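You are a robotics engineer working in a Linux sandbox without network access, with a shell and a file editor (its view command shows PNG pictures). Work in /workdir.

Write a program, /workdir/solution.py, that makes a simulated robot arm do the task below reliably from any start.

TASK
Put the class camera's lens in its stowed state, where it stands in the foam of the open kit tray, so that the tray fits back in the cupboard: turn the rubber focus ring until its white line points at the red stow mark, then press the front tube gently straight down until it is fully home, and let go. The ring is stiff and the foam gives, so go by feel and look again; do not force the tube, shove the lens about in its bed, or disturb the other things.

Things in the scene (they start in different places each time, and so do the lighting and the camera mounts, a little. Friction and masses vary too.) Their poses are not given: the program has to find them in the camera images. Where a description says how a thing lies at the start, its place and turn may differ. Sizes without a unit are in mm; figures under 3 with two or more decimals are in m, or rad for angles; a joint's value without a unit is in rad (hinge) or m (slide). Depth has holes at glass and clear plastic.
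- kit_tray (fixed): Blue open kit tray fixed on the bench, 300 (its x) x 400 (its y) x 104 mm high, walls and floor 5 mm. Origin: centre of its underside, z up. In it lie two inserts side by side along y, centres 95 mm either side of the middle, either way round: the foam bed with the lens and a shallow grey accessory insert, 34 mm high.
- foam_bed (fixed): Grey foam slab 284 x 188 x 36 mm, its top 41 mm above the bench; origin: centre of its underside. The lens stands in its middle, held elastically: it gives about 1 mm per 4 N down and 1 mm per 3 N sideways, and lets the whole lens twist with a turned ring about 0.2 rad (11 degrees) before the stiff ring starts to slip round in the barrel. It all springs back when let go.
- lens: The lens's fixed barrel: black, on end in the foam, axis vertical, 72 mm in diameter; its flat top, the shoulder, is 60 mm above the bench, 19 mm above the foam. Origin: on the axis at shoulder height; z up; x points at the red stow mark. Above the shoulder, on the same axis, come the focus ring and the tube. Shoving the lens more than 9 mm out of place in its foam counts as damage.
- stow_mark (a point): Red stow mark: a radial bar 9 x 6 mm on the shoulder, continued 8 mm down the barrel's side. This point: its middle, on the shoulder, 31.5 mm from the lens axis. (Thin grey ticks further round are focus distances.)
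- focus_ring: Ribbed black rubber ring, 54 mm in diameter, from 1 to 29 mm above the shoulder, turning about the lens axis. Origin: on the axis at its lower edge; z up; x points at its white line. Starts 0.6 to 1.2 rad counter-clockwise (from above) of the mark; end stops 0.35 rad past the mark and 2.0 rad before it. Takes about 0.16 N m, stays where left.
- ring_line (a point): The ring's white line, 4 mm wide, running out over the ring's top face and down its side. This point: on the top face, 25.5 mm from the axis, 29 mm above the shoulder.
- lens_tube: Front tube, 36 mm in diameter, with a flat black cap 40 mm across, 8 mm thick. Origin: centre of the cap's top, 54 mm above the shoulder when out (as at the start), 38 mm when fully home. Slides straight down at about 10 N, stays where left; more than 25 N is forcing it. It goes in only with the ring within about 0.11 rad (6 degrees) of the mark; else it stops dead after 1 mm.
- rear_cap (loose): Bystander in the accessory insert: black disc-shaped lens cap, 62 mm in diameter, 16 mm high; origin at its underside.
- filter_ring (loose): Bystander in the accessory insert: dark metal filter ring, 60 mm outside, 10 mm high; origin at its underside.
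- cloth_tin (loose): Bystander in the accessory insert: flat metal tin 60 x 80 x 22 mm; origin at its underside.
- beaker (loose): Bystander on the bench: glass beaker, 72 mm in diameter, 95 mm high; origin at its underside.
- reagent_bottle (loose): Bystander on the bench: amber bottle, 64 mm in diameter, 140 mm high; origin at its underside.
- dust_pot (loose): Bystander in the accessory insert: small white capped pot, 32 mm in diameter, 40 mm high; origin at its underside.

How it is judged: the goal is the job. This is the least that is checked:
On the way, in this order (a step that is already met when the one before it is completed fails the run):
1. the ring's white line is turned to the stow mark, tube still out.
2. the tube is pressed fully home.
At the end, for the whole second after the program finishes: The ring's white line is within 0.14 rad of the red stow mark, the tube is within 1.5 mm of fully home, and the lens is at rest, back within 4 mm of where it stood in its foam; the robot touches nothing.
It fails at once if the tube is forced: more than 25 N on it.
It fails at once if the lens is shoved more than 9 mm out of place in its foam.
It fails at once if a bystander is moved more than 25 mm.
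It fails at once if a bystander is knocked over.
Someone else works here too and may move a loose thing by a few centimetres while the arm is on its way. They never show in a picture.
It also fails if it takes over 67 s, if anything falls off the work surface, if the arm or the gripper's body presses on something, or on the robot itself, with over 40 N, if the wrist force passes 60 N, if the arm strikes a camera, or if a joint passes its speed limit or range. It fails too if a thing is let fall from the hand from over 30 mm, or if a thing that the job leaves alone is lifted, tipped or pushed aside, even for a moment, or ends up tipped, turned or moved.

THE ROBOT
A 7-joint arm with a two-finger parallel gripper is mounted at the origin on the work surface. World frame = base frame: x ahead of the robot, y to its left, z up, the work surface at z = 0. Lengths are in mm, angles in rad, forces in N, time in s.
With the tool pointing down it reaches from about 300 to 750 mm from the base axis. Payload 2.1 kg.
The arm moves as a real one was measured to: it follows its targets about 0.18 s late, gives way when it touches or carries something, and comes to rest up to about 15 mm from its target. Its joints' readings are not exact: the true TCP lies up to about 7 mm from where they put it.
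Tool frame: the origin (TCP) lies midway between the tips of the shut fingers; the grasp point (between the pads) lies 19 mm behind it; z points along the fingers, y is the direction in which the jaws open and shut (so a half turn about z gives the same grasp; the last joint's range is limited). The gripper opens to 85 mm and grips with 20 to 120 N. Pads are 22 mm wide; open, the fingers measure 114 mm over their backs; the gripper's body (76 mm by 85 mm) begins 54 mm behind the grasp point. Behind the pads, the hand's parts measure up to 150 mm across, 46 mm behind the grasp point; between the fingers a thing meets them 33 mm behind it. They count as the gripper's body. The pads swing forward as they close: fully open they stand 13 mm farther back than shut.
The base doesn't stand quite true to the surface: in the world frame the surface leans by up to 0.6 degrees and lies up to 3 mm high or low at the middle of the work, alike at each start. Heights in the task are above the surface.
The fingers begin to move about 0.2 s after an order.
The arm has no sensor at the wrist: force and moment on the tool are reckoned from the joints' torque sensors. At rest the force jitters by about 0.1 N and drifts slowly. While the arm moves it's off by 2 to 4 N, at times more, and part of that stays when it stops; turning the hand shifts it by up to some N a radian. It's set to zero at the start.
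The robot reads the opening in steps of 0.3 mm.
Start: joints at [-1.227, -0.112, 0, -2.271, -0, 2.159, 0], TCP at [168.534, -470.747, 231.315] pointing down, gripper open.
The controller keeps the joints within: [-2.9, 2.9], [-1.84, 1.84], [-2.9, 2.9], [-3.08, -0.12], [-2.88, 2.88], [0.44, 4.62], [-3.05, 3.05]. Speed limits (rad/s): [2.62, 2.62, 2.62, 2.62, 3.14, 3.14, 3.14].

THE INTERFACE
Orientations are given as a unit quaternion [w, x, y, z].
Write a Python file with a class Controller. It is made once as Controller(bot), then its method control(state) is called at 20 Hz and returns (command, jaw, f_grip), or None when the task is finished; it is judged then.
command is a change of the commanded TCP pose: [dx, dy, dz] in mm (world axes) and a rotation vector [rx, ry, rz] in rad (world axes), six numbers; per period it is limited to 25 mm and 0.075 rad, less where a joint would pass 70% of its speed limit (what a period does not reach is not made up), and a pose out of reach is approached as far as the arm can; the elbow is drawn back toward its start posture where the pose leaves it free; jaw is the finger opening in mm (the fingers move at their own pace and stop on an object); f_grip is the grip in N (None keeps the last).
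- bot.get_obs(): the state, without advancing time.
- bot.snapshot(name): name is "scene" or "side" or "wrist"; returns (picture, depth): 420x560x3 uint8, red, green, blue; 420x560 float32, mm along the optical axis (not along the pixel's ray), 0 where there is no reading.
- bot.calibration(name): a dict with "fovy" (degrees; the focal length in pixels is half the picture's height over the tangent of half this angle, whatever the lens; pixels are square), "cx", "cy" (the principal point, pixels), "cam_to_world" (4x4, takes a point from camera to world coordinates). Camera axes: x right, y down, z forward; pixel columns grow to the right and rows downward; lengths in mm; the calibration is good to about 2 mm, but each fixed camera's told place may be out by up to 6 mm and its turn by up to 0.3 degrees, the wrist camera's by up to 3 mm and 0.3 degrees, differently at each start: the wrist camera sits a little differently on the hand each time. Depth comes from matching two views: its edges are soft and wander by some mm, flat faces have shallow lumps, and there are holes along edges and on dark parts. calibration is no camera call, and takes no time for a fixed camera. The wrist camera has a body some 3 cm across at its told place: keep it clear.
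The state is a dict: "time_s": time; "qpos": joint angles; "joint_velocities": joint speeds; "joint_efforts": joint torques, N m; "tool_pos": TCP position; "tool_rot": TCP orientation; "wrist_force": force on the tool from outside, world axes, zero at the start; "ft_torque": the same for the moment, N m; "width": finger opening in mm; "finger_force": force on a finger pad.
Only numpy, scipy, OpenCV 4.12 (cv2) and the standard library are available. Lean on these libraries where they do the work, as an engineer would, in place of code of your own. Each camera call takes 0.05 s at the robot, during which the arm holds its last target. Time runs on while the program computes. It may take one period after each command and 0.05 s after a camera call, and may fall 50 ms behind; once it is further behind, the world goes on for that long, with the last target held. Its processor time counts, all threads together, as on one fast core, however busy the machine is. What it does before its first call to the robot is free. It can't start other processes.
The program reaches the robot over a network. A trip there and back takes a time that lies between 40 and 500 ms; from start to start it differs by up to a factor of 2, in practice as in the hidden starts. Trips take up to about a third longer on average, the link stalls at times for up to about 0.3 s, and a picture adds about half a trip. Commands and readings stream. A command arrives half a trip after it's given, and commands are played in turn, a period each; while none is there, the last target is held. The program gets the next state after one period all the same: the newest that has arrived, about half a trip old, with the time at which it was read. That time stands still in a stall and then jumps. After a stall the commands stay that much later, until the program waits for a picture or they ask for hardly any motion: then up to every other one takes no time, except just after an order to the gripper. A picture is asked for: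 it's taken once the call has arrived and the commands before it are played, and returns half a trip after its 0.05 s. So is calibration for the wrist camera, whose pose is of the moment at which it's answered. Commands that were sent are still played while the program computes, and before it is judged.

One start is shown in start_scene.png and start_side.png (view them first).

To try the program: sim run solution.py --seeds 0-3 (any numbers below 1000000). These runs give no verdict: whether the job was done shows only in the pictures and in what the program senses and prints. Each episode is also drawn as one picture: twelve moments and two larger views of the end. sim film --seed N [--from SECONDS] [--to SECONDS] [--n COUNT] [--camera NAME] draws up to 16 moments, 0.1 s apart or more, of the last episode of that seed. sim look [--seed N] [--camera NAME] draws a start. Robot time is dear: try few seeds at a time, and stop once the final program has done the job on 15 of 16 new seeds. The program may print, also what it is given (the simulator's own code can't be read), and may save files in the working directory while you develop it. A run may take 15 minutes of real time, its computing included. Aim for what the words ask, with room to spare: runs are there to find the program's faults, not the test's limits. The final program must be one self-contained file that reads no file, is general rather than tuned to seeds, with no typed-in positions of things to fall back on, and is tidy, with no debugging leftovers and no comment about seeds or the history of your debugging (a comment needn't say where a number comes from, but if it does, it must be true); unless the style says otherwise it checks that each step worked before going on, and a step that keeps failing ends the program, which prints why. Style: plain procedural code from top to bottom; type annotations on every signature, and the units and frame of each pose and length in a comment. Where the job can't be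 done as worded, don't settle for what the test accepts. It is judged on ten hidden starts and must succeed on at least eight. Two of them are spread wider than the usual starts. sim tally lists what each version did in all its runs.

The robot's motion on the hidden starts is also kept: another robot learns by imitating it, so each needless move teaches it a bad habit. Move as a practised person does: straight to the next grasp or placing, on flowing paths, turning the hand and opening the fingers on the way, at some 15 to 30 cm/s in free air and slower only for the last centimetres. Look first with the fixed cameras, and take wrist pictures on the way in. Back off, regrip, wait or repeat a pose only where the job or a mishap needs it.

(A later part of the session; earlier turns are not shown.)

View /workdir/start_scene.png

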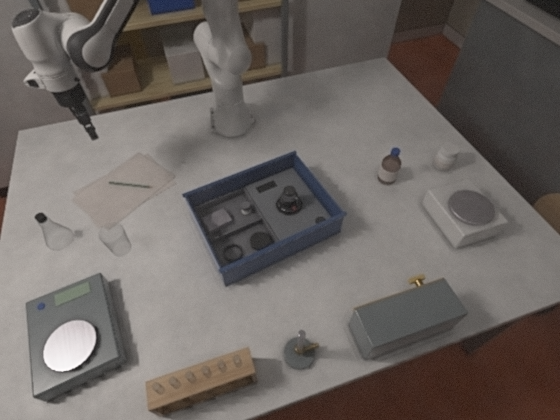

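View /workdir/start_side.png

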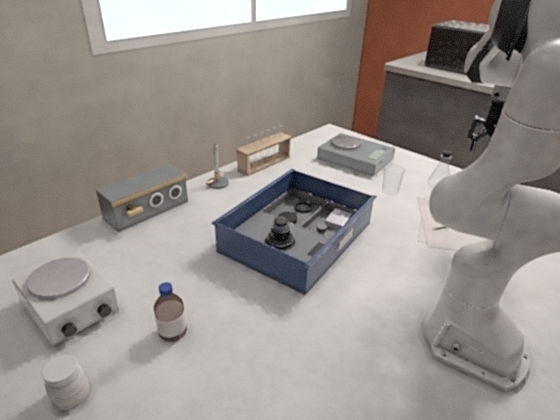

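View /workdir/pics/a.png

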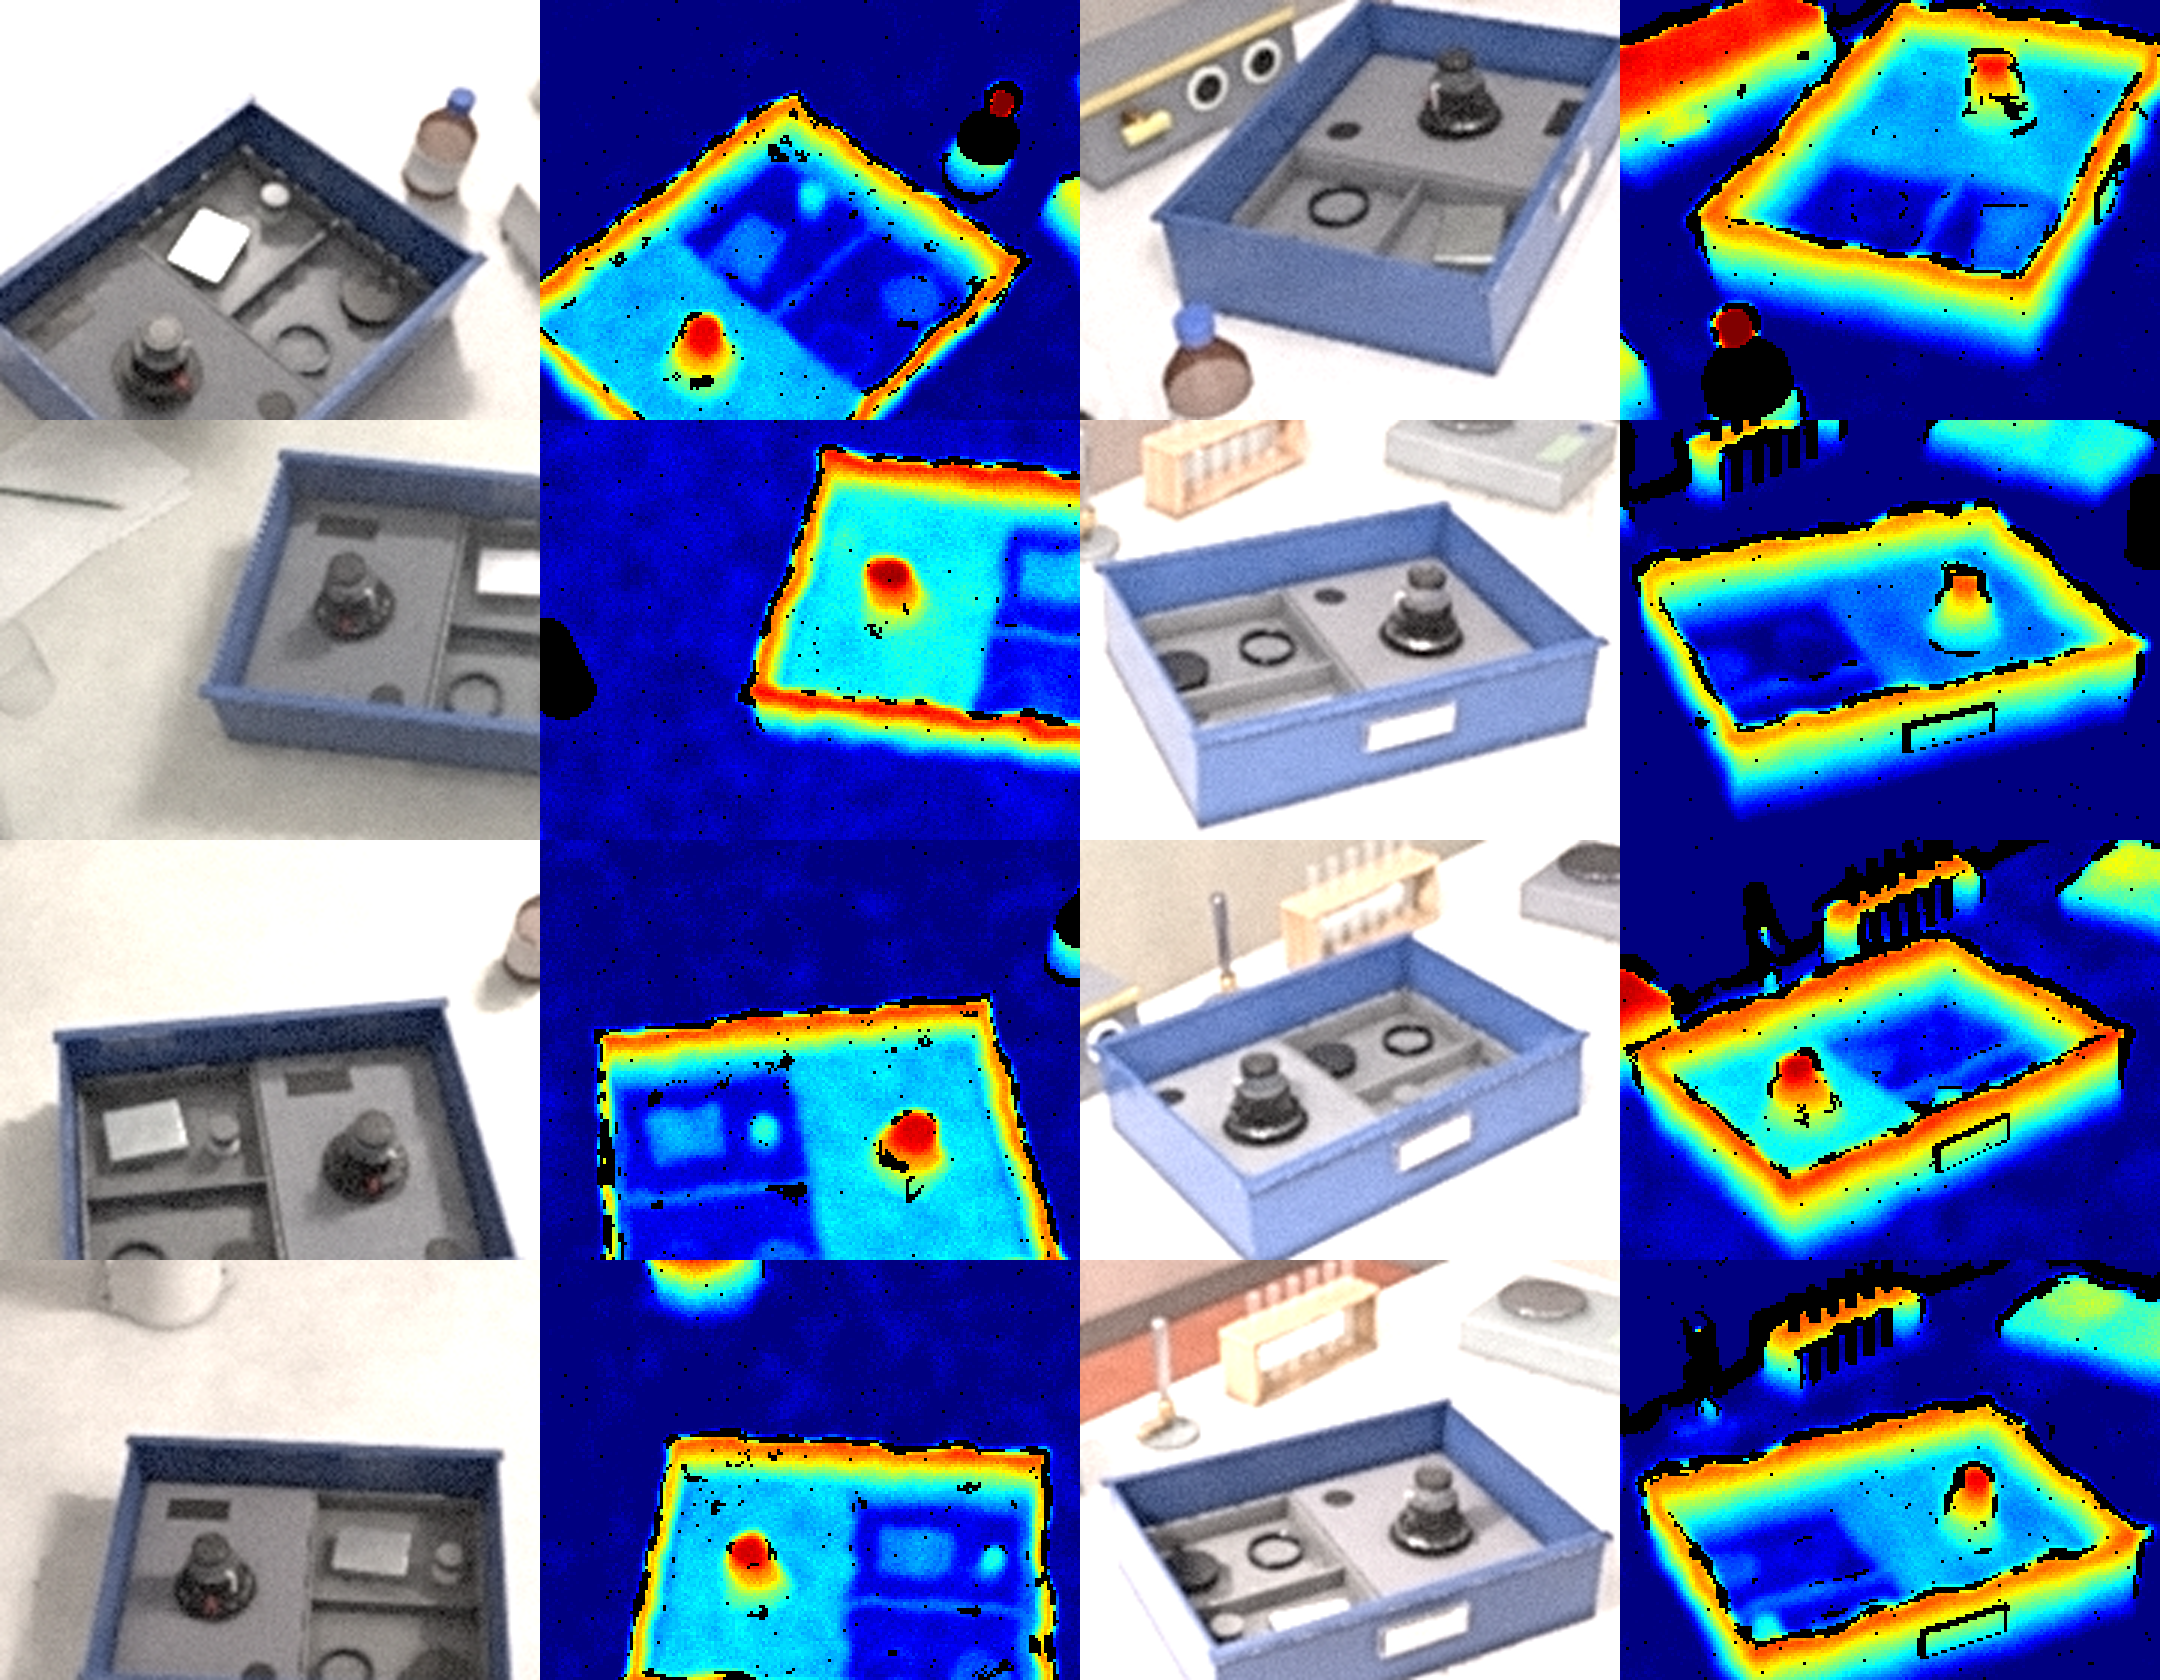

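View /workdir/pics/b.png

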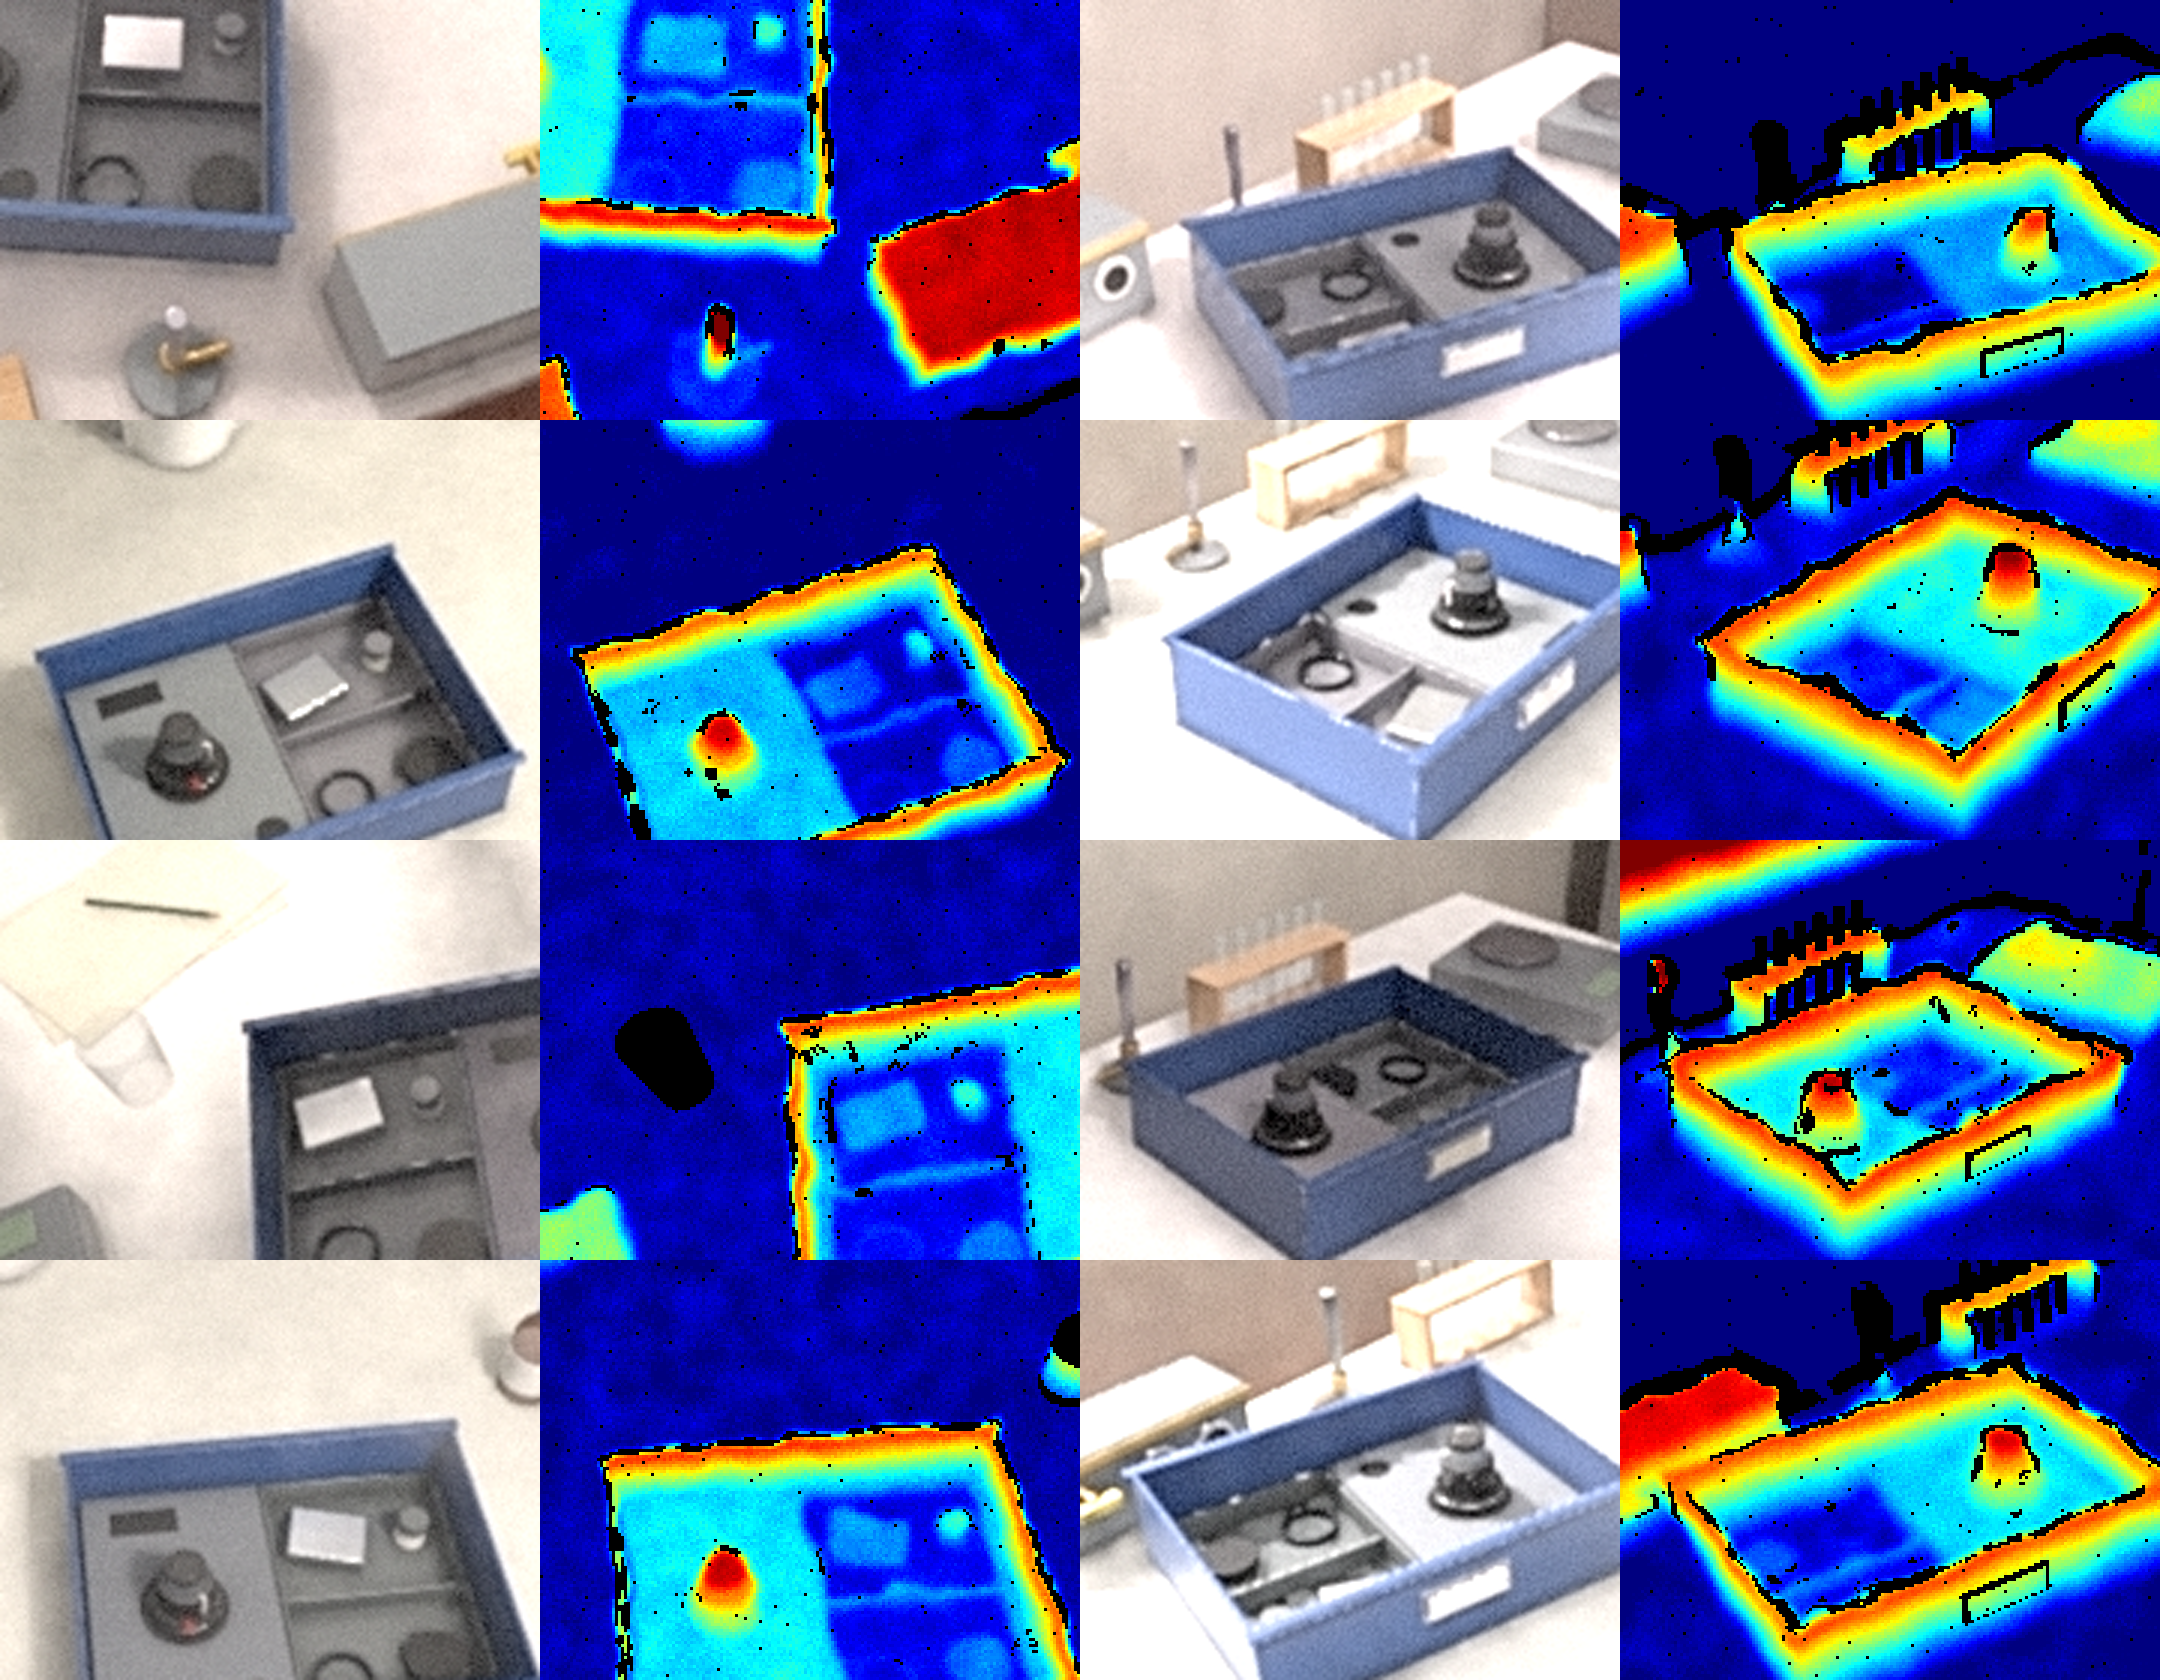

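```bash
cd /workdir; cat > dev/fix.py <<'E'
import pickle,glob,cv2,numpy as np,time
from scipy import ndimage
def cloud(depth,cal):
    f=210/np.tan(np.radians(cal['fovy'])/2)
    v,u=np.nonzero(depth>0); d=depth[v,u]
    P=np.c_[(u-cal['cx'])/f*d,(v-cal['cy'])/f*d,d]
    T=cal['cam_to_world']
    return P@T[:3,:3].T+T[:3,3]
def project(P,cal):
    f=210/np.tan(np.radians(cal['fovy'])/2);T=cal['cam_to_world']
    c=(P-T[:3,3])@T[:3,:3]
    return c[...,:2]/c[...,2:]*f+[cal['cx'],cal['cy']]
def find(depth,cal):
    P=cloud(depth,cal)
    r=np.hypot(P[:,0],P[:,1]); P=P[(r>200)&(r<900)&(P[:,2]>-20)&(P[:,2]<250)]
    hi=P[P[:,2]>85]
    cell=((hi[:,:2]+900)/6).astype(int)
    g=np.zeros((300,300),bool); g[cell[:,0],cell[:,1]]=1
    lab,n=ndimage.label(g,np.ones((3,3)))
    l=lab[cell[:,0],cell[:,1]]
    out=[]
    for i in range(1,n+1):
        q=hi[l==i]
        if len(q)<25 or np.ptp(q[:,:2],axis=0).max()>90: continue
        top=np.percentile(q[:,2],90)
        c=q[q[:,2]>top-8,:2].mean(0)
        rr=np.hypot(*(P[:,:2]-c).T); z=P[(rr>50)&(rr<80),2]
        if len(z)<50: continue
        out.append((np.mean(abs(top-z-73)<14),c,top,np.median(z),len(q)))
    return sorted(out,key=lambda o:-o[0])
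if __name__=='__main__':
  np.set_printoptions(precision=1,suppress=True)
  for f in sorted(glob.glob('data/start*')):
    d=pickle.load(open(f,'rb'))
    for n in ('scene','side'):
        t=time.time();o=find(d[n][1],d[n+'_cal']);t=time.time()-t
        print(f,n,'%.3f'%t,[(round(float(a[0]),2),a[1],round(float(a[2])),round(float(a[3])),a[4]) for a in o[:2]])
        if n=='scene':
            _,c,top,foam,_=o[0]
            a=np.arange(-np.pi,np.pi,.05)
            P=np.stack([c[0]+33*np.cos(a),c[1]+33*np.sin(a),np.full_like(a,foam+19)],-1)
            uv=project(P,d[n+'_cal']).astype(np.float32)
            im=cv2.GaussianBlur(d[n][0].astype(np.float32),(0,0),1.2)
            s=cv2.remap(im,uv[None,:,0],uv[None,:,1],cv2.INTER_LINEAR)[0]
            red=s[:,0]-s[:,1:].mean(1)
            print('   mark',a[red.argmax()].round(2),red.max(),np.median(red),'q1',np.arctan2(c[1],c[0]).round(2))
E
python3 dev/fix.py
```

```text
data/start0_868.pkl scene 0.126 [(0.99, array([678.3,  62.7]), 114, 41, 220), (0.33, array([-632.2,  448.4]), 116, 36, 38)]
   mark 0.46 13.634937 2.776268 q1 0.09
data/start0_868.pkl side 0.053 [(0.98, array([668.2,  67.3]), 109, 39, 135), (0.0, array([518.7, 464.9]), 138, -1, 129)]
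data/start1_867.pkl scene 0.064 [(0.97, array([ 484.6, -126.2]), 122, 48, 239), (0.78, array([473.6, 679.9]), 97, 12, 168)]
   mark -0.59 6.0393105 0.8256302 q1 -0.25
data/start1_867.pkl side 0.059 [(0.96, array([ 477.1, -121.9]), 101, 31, 72), (0.07, array([684.3, 551.7]), 88, 71, 298)]
data/start2_1217.pkl scene 0.080 [(0.99, array([675., 113.]), 116, 44, 266), (0.49, array([480. , 670.3]), 88, 1, 40)]
   mark -0.24 11.464977 2.457735 q1 0.17
data/start2_1217.pkl side 0.055 [(0.88, array([661.1, 127.7]), 118, 49, 212), (0.18, array([461.3, 682.7]), 94, 5, 630)]
data/start3_1219.pkl scene 0.059 [(0.99, array([523.8, -63.9]), 117, 43, 199), (0.45, array([478.6, 671.6]), 92, 4, 103)]
   mark -0.29 12.584595 2.6235638 q1 -0.12
data/start3_1219.pkl side 0.053 [(0.98, array([523.4, -59.6]), 112, 39, 122), (0.42, array([471.5, 701.1]), 87, 0, 93)]
data/start4_1218.pkl scene 0.076 [(0.99, array([ 626.7, -158.6]), 122, 49, 309), (0.81, array([742.4, 107. ]), 93, 17, 41)]
   mark -0.44 9.414288 3.2786846 q1 -0.25
data/start4_1218.pkl side 0.050 [(0.95, array([ 617.8, -152.1]), 106, 37, 86), (0.0, array([473.3, 438.6]), 135, -4, 161)]
data/start5_1216.pkl scene 0.048 [(1.0, array([ 562.2, -123.4]), 117, 41, 215), (0.0, array([ 368.8, -659.1]), 127, 0, 45)]
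   mark 0.01 15.112846 2.6525784 q1 -0.22
data/start5_1216.pkl side 0.052 [(1.0, array([ 549.3, -115.9]), 123, 49, 203), (0.66, array([469.9, 679.4]), 88, 2, 476)]
data/start6_1772.pkl scene 0.072 [(1.0, array([664.1, -54.7]), 123, 47, 284), (0.66, array([479.9, 670.1]), 91, 5, 112)]
   mark -0.09 10.658737 3.528429 q1 -0.08
data/start6_1772.pkl side 0.053 [(0.92, array([464.9, 684.1]), 91, 7, 727), (0.9, array([651.9, -44. ]), 117, 47, 167)]
data/start7_1775.pkl scene 0.063 [(0.99, array([632.3,  21.2]), 119, 46, 259), (0.38, array([477.3, 676.3]), 93, 6, 141)]
   mark -0.19 15.938347 2.2364693 q1 0.03
data/start7_1775.pkl side 0.053 [(0.98, array([629.3,  31.7]), 115, 45, 180), (0.76, array([467.1, 687.5]), 88, 2, 351)]
```

```bash
cd /workdir; cat > dev/e1.py <<'E'
import numpy as np, pickle, os, cv2
from scipy import ndimage
from scipy.spatial.transform import Rotation as Rot
E
sed -n '/^def cloud/,/^if __name__/p' dev/fix.py | sed '$d' >> dev/e1.py
cat >> dev/e1.py <<'E'
def Rm(q): return Rot.from_quat([q[1],q[2],q[3],q[0]]).as_matrix()
class Controller:
    def __init__(s,bot):
        s.bot=bot; s.log=[]; s.pics=[]; s.g=s.run(); s.jaw=85
    def control(s,st):
        s.st=st
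        try: c=next(s.g)
        except StopIteration:
            pickle.dump((s.log,s.pics),open('/workdir/data/e1_%d.pkl'%s.tag,'wb')); return None
        s.cmd=s.cmd+c
        s.log.append((st,s.cmd.copy(),s.jaw))
        return np.r_[c[:3],0,0,c[3]],s.jaw,40
    def move(s,goal,T):
        a=s.cmd.copy(); n=int(T*20)
        for i in range(1,n+1):
            u=i/n; u=u**3*(10-15*u+6*u*u)
            yield a+(goal-a)*u-s.cmd
    def wait(s,T):
        for i in range(int(T*20)): yield np.zeros(4)
    def pic(s):
        p=s.bot.snapshot('wrist'); o=s.bot.get_obs(); c=s.bot.calibration('wrist'); s.pics.append((p,c,o,s.bot.get_obs())); return p,c
    def run(s):
        b=s.bot; R=Rm(s.st['tool_rot']); s.cmd=np.r_[s.st['tool_pos'],np.arctan2(R[1,0],R[0,0])]
        _,c,top,foam,_=find(b.snapshot('scene')[1],b.calibration('scene'))[0]
        s.tag=int(c[0]); print(c,top,foam)
        psi=np.arctan2(c[1],c[0])-1.5
        off=np.array([np.cos(psi+2.83),np.sin(psi+2.83)])
        g=np.r_[c-50*off,165,psi]
        yield from s.move(g,3.5)
        yield from s.wait(1.5)
        print('err',s.st['tool_pos']-g[:3])
        p,cal=s.pic()
        P=cloud(p[1],cal); P=P[(np.hypot(*(P[:,:2]-c).T)<50)&(P[:,2]<140)]
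        top=np.percentile(P[:,2],95); c=P[P[:,2]>top-8,:2].mean(0); print(c,top)
        bias=s.cmd[:3]-s.st['tool_pos']
        g=np.r_[c,top+25,psi]
        yield from s.move(g+np.r_[bias,0],1.2)
        yield from s.wait(1.5)
        print('err',s.st['tool_pos']-g[:3]); s.pic()
        bias=s.cmd[:3]-s.st['tool_pos']
        g=np.r_[c,top-35,psi]
        yield from s.move(g+np.r_[bias,0],1.2)
        yield from s.wait(1.5)
        print('err',s.st['tool_pos']-g[:3]); s.pic()
        yield from s.move(s.cmd+[0,0,0,-1.1],2)
        yield from s.wait(1.5)
        print('err',s.st['tool_pos']-g[:3]); s.pic()
        yield from s.move(s.cmd+[0,0,65,0],1.2)
        s.jaw=0
        yield from s.wait(1.5)
        s.pic()
        for ax in range(3):
            for d in (1,-1):
                for i in range(30): yield np.eye(4)[ax]*d*0.3
        yield from s.wait(1)
E
sim run dev/e1.py --seeds 0-1; ls data pics
```

```text
seed 0: ran (31.84 s)
  peaks (forces smoothed over 0.04 s; joint_speed as a share of its limit): {'wrist_N': 0.55, 'joint_speed': 0.32}
  printed:
    [ 484.58292677 -126.21612428] 121.67967411233921 48.19847174545134
    err [-7.3622708   4.55203046  1.22224359]
    [ 482.98943234 -132.52114797] 121.1067797311803
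    err [-0.12662169 -0.39085805 -0.09768749]
    err [ 7.41569977 -2.00110447  0.63834775]
    err [ 6.60028416 -4.89387688  0.58879898]
seed 1: ran (31.71 s)
  peaks (forces smoothed over 0.04 s; joint_speed as a share of its limit): {'wrist_N': 0.6, 'joint_speed': 0.3}
  printed:
    [678.25614113  62.67484138] 114.2540796740557 41.16164777269512
    err [-3.92276583 -2.36766331 -2.01799613]
    [674.15110257  55.83202729] 120.00350375888445
    err [-4.6835125  -1.22073656  3.04830672]
    err [ 1.74653877  0.94357146 -0.5774184 ]
    err [2.08554721 4.86594194 0.57945074]
seed 0 drawn, picture: /workdir/pics/film_10_0.png
seed 1 drawn, picture: /workdir/pics/film_10_1.png
2 run
data:
e1_484.pkl
e1_678.pkl
start0_868.pkl
start1_867.pkl
start2_1217.pkl
start3_1219.pkl
start4_1218.pkl
start5_1216.pkl
start6_1772.pkl
start7_1775.pkl

pics:
a.png
all.png
b.png
film_10_0.png
film_10_1.png
look_1.png
```

```bash
cd /workdir; python3 -c "import matplotlib; print(matplotlib.__version__)"; cat > dev/v3.py <<'E'
import pickle,glob,cv2,numpy as np,sys
rows=[]
for f in sys.argv[1:]:
    log,pics=pickle.load(open(f,'rb'))
    r=[];r2=[]
    for (im,dep),cal,o,o2 in pics:
        r.append((255*(im[...,::-1]/255.)**.6).astype(np.uint8))
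        f=210/np.tan(np.radians(cal['fovy'])/2);v,u=np.mgrid[:420,:560]
        P=np.dstack([(u-cal['cx'])/f*dep,(v-cal['cy'])/f*dep,dep])@cal['cam_to_world'][:3,:3].T+cal['cam_to_world'][:3,3]
        h=cv2.applyColorMap(np.clip(P[...,2]*2-30,0,255).astype(np.uint8),cv2.COLORMAP_JET);h[dep==0]=0
        r2.append(h)
    rows+=[np.vstack(r),np.vstack(r2)]
cv2.imwrite('pics/a.png',np.hstack(rows))
E
python3 dev/v3.py data/e1_*
```

View /workdir/pics/a.png

```text
Traceback (most recent call last):
  File "<string>", line 1, in <module>
    import matplotlib; print(matplotlib.__version__)
    ^^^^^^^^^^^^^^^^^
ModuleNotFoundError: No module named 'matplotlib'
```

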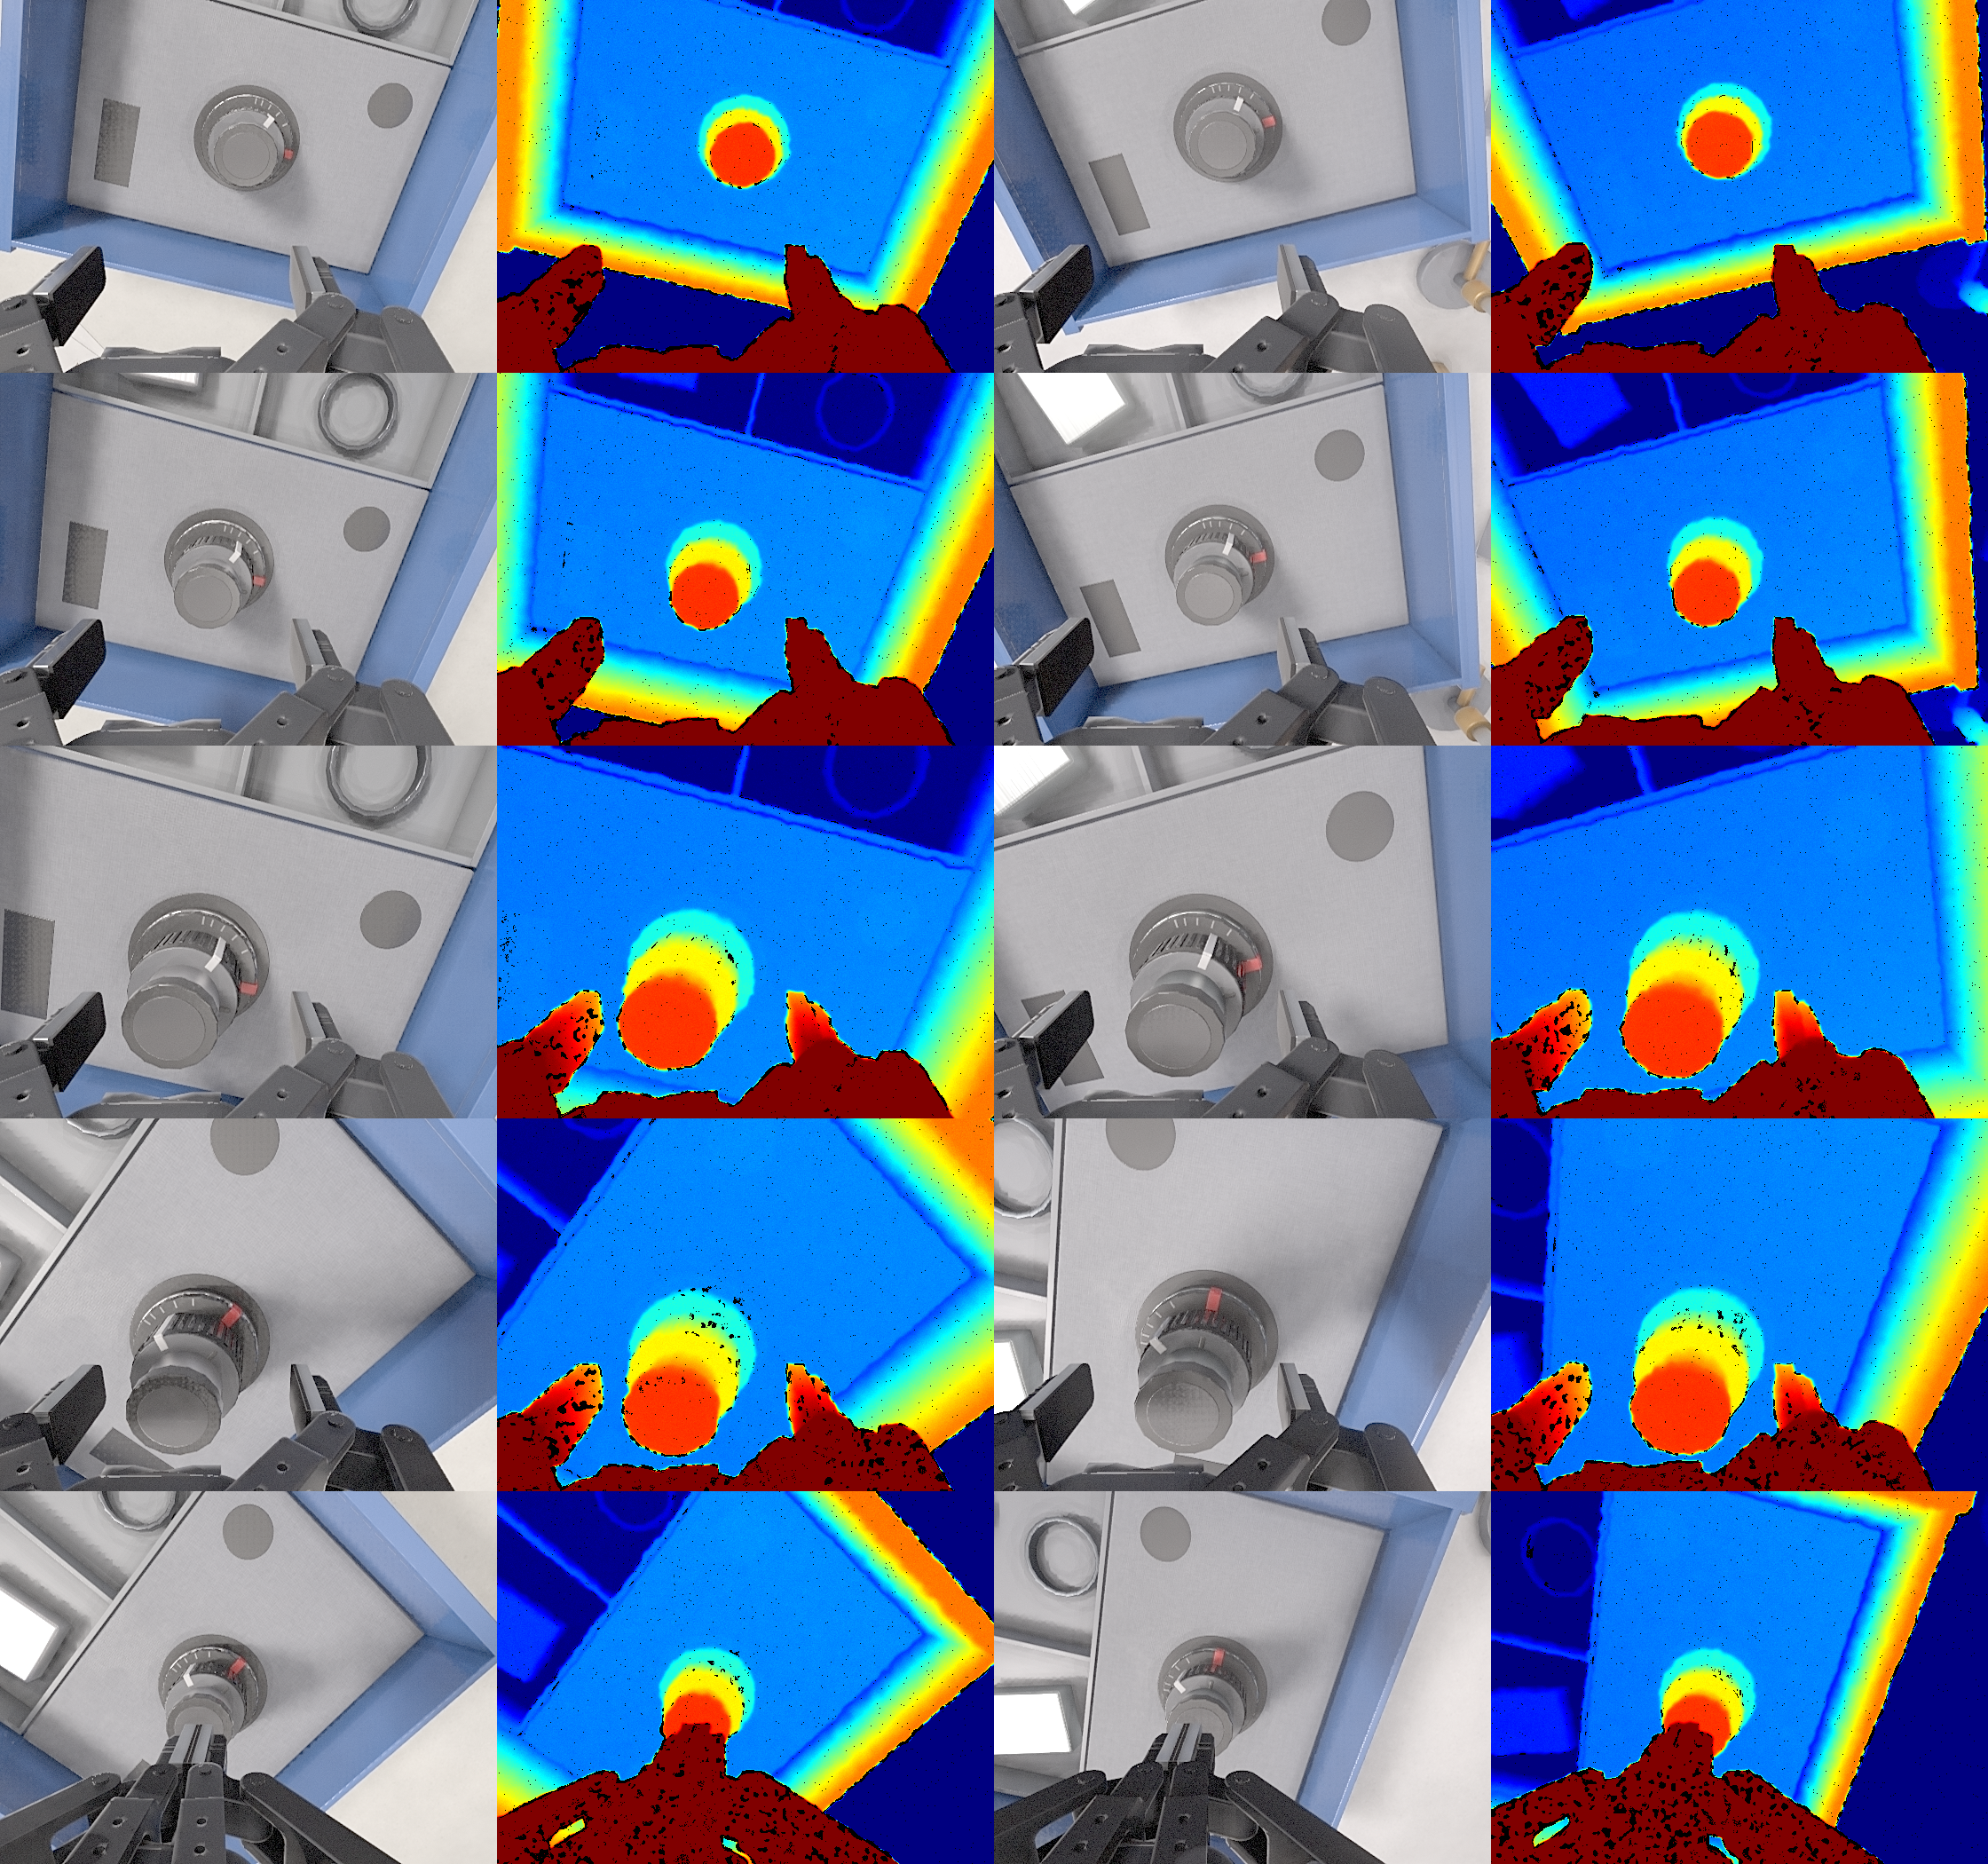

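```bash
cd /workdir; cat > dev/plot.py <<'E'
import pickle,cv2,numpy as np,sys
from scipy.spatial.transform import Rotation as Rot
def Rm(q): return Rot.from_quat([q[1],q[2],q[3],q[0]]).as_matrix()
def panel(t,Y,name,W=1000,H=230):
    im=np.full((H,W,3),255,np.uint8); Y=np.array(Y,float); Y=Y.reshape(len(t),-1)
    lo,hi=Y.min(),Y.max(); hi+=1e-6
    fx=lambda x:(50+(x-t[0])/(t[-1]-t[0])*(W-60)); fy=lambda y:H-15-(y-lo)/(hi-lo)*(H-30)
    st=10**np.floor(np.log10((hi-lo)/2)); st*= 1 if (hi-lo)/st<10 else 2
    for y in np.arange(np.ceil(lo/st)*st,hi,st):
        cv2.line(im,(50,int(fy(y))),(W,int(fy(y))),(225,)*3); cv2.putText(im,'%.3g'%round(y,6),(0,int(fy(y))+4),0,.4,(0,0,0))
    for x in range(int(t[0])+1,int(t[-1])+1):
        cv2.line(im,(int(fx(x)),0),(int(fx(x)),H),(225,)*3); cv2.putText(im,str(x),(int(fx(x))-5,H-2),0,.35,(0,0,0))
    for k,c in zip(range(Y.shape[1]),[(0,0,255),(0,160,0),(255,0,0),(0,0,0),(200,0,200),(0,160,200),(200,200,0)]):
        cv2.polylines(im,[np.c_[fx(t),fy(Y[:,k])].astype(np.int32)],False,c,1,cv2.LINE_AA)
    cv2.putText(im,name,(60,12),0,.5,(0,0,0)); return im
if __name__=='__main__':
  cols=[]
  for f in sys.argv[1:]:
    log=pickle.load(open(f,'rb'))[0]
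    g=lambda k:np.array([l[0][k] for l in log]); t=g('time_s'); cmd=np.array([l[1] for l in log]); p=g('tool_pos')
    R=np.array([Rm(q) for q in g('tool_rot')]); yaw=np.unwrap(np.arctan2(R[:,1,0],R[:,0,0]))
    ref=np.median(p[len(p)//3:],0)
    cols.append(np.vstack([panel(t,np.clip(p-cmd[:,:3],-15,15),f+' pos-cmd'),panel(t,np.clip(p-ref,-15,15)[:,:2],'pos'),panel(t,np.clip(np.c_[p[:,2],cmd[:,2],g('width')],0,170),'z zcmd width'),panel(t,np.c_[np.clip(yaw-cmd[:,3],-.1,.1),R[:,0,2],R[:,1,2]],'yaw err, tilt'),panel(t,g('wrist_force'),'F'),panel(t,g('ft_torque'),'T'),panel(t,np.c_[yaw,cmd[:,3],-g('qpos')[:,6]],'yaw, -q7')]))
  cv2.imwrite('pics/p.png',np.hstack(cols))
E
python3 dev/plot.py data/e1_*
```

View /workdir/pics/p.png

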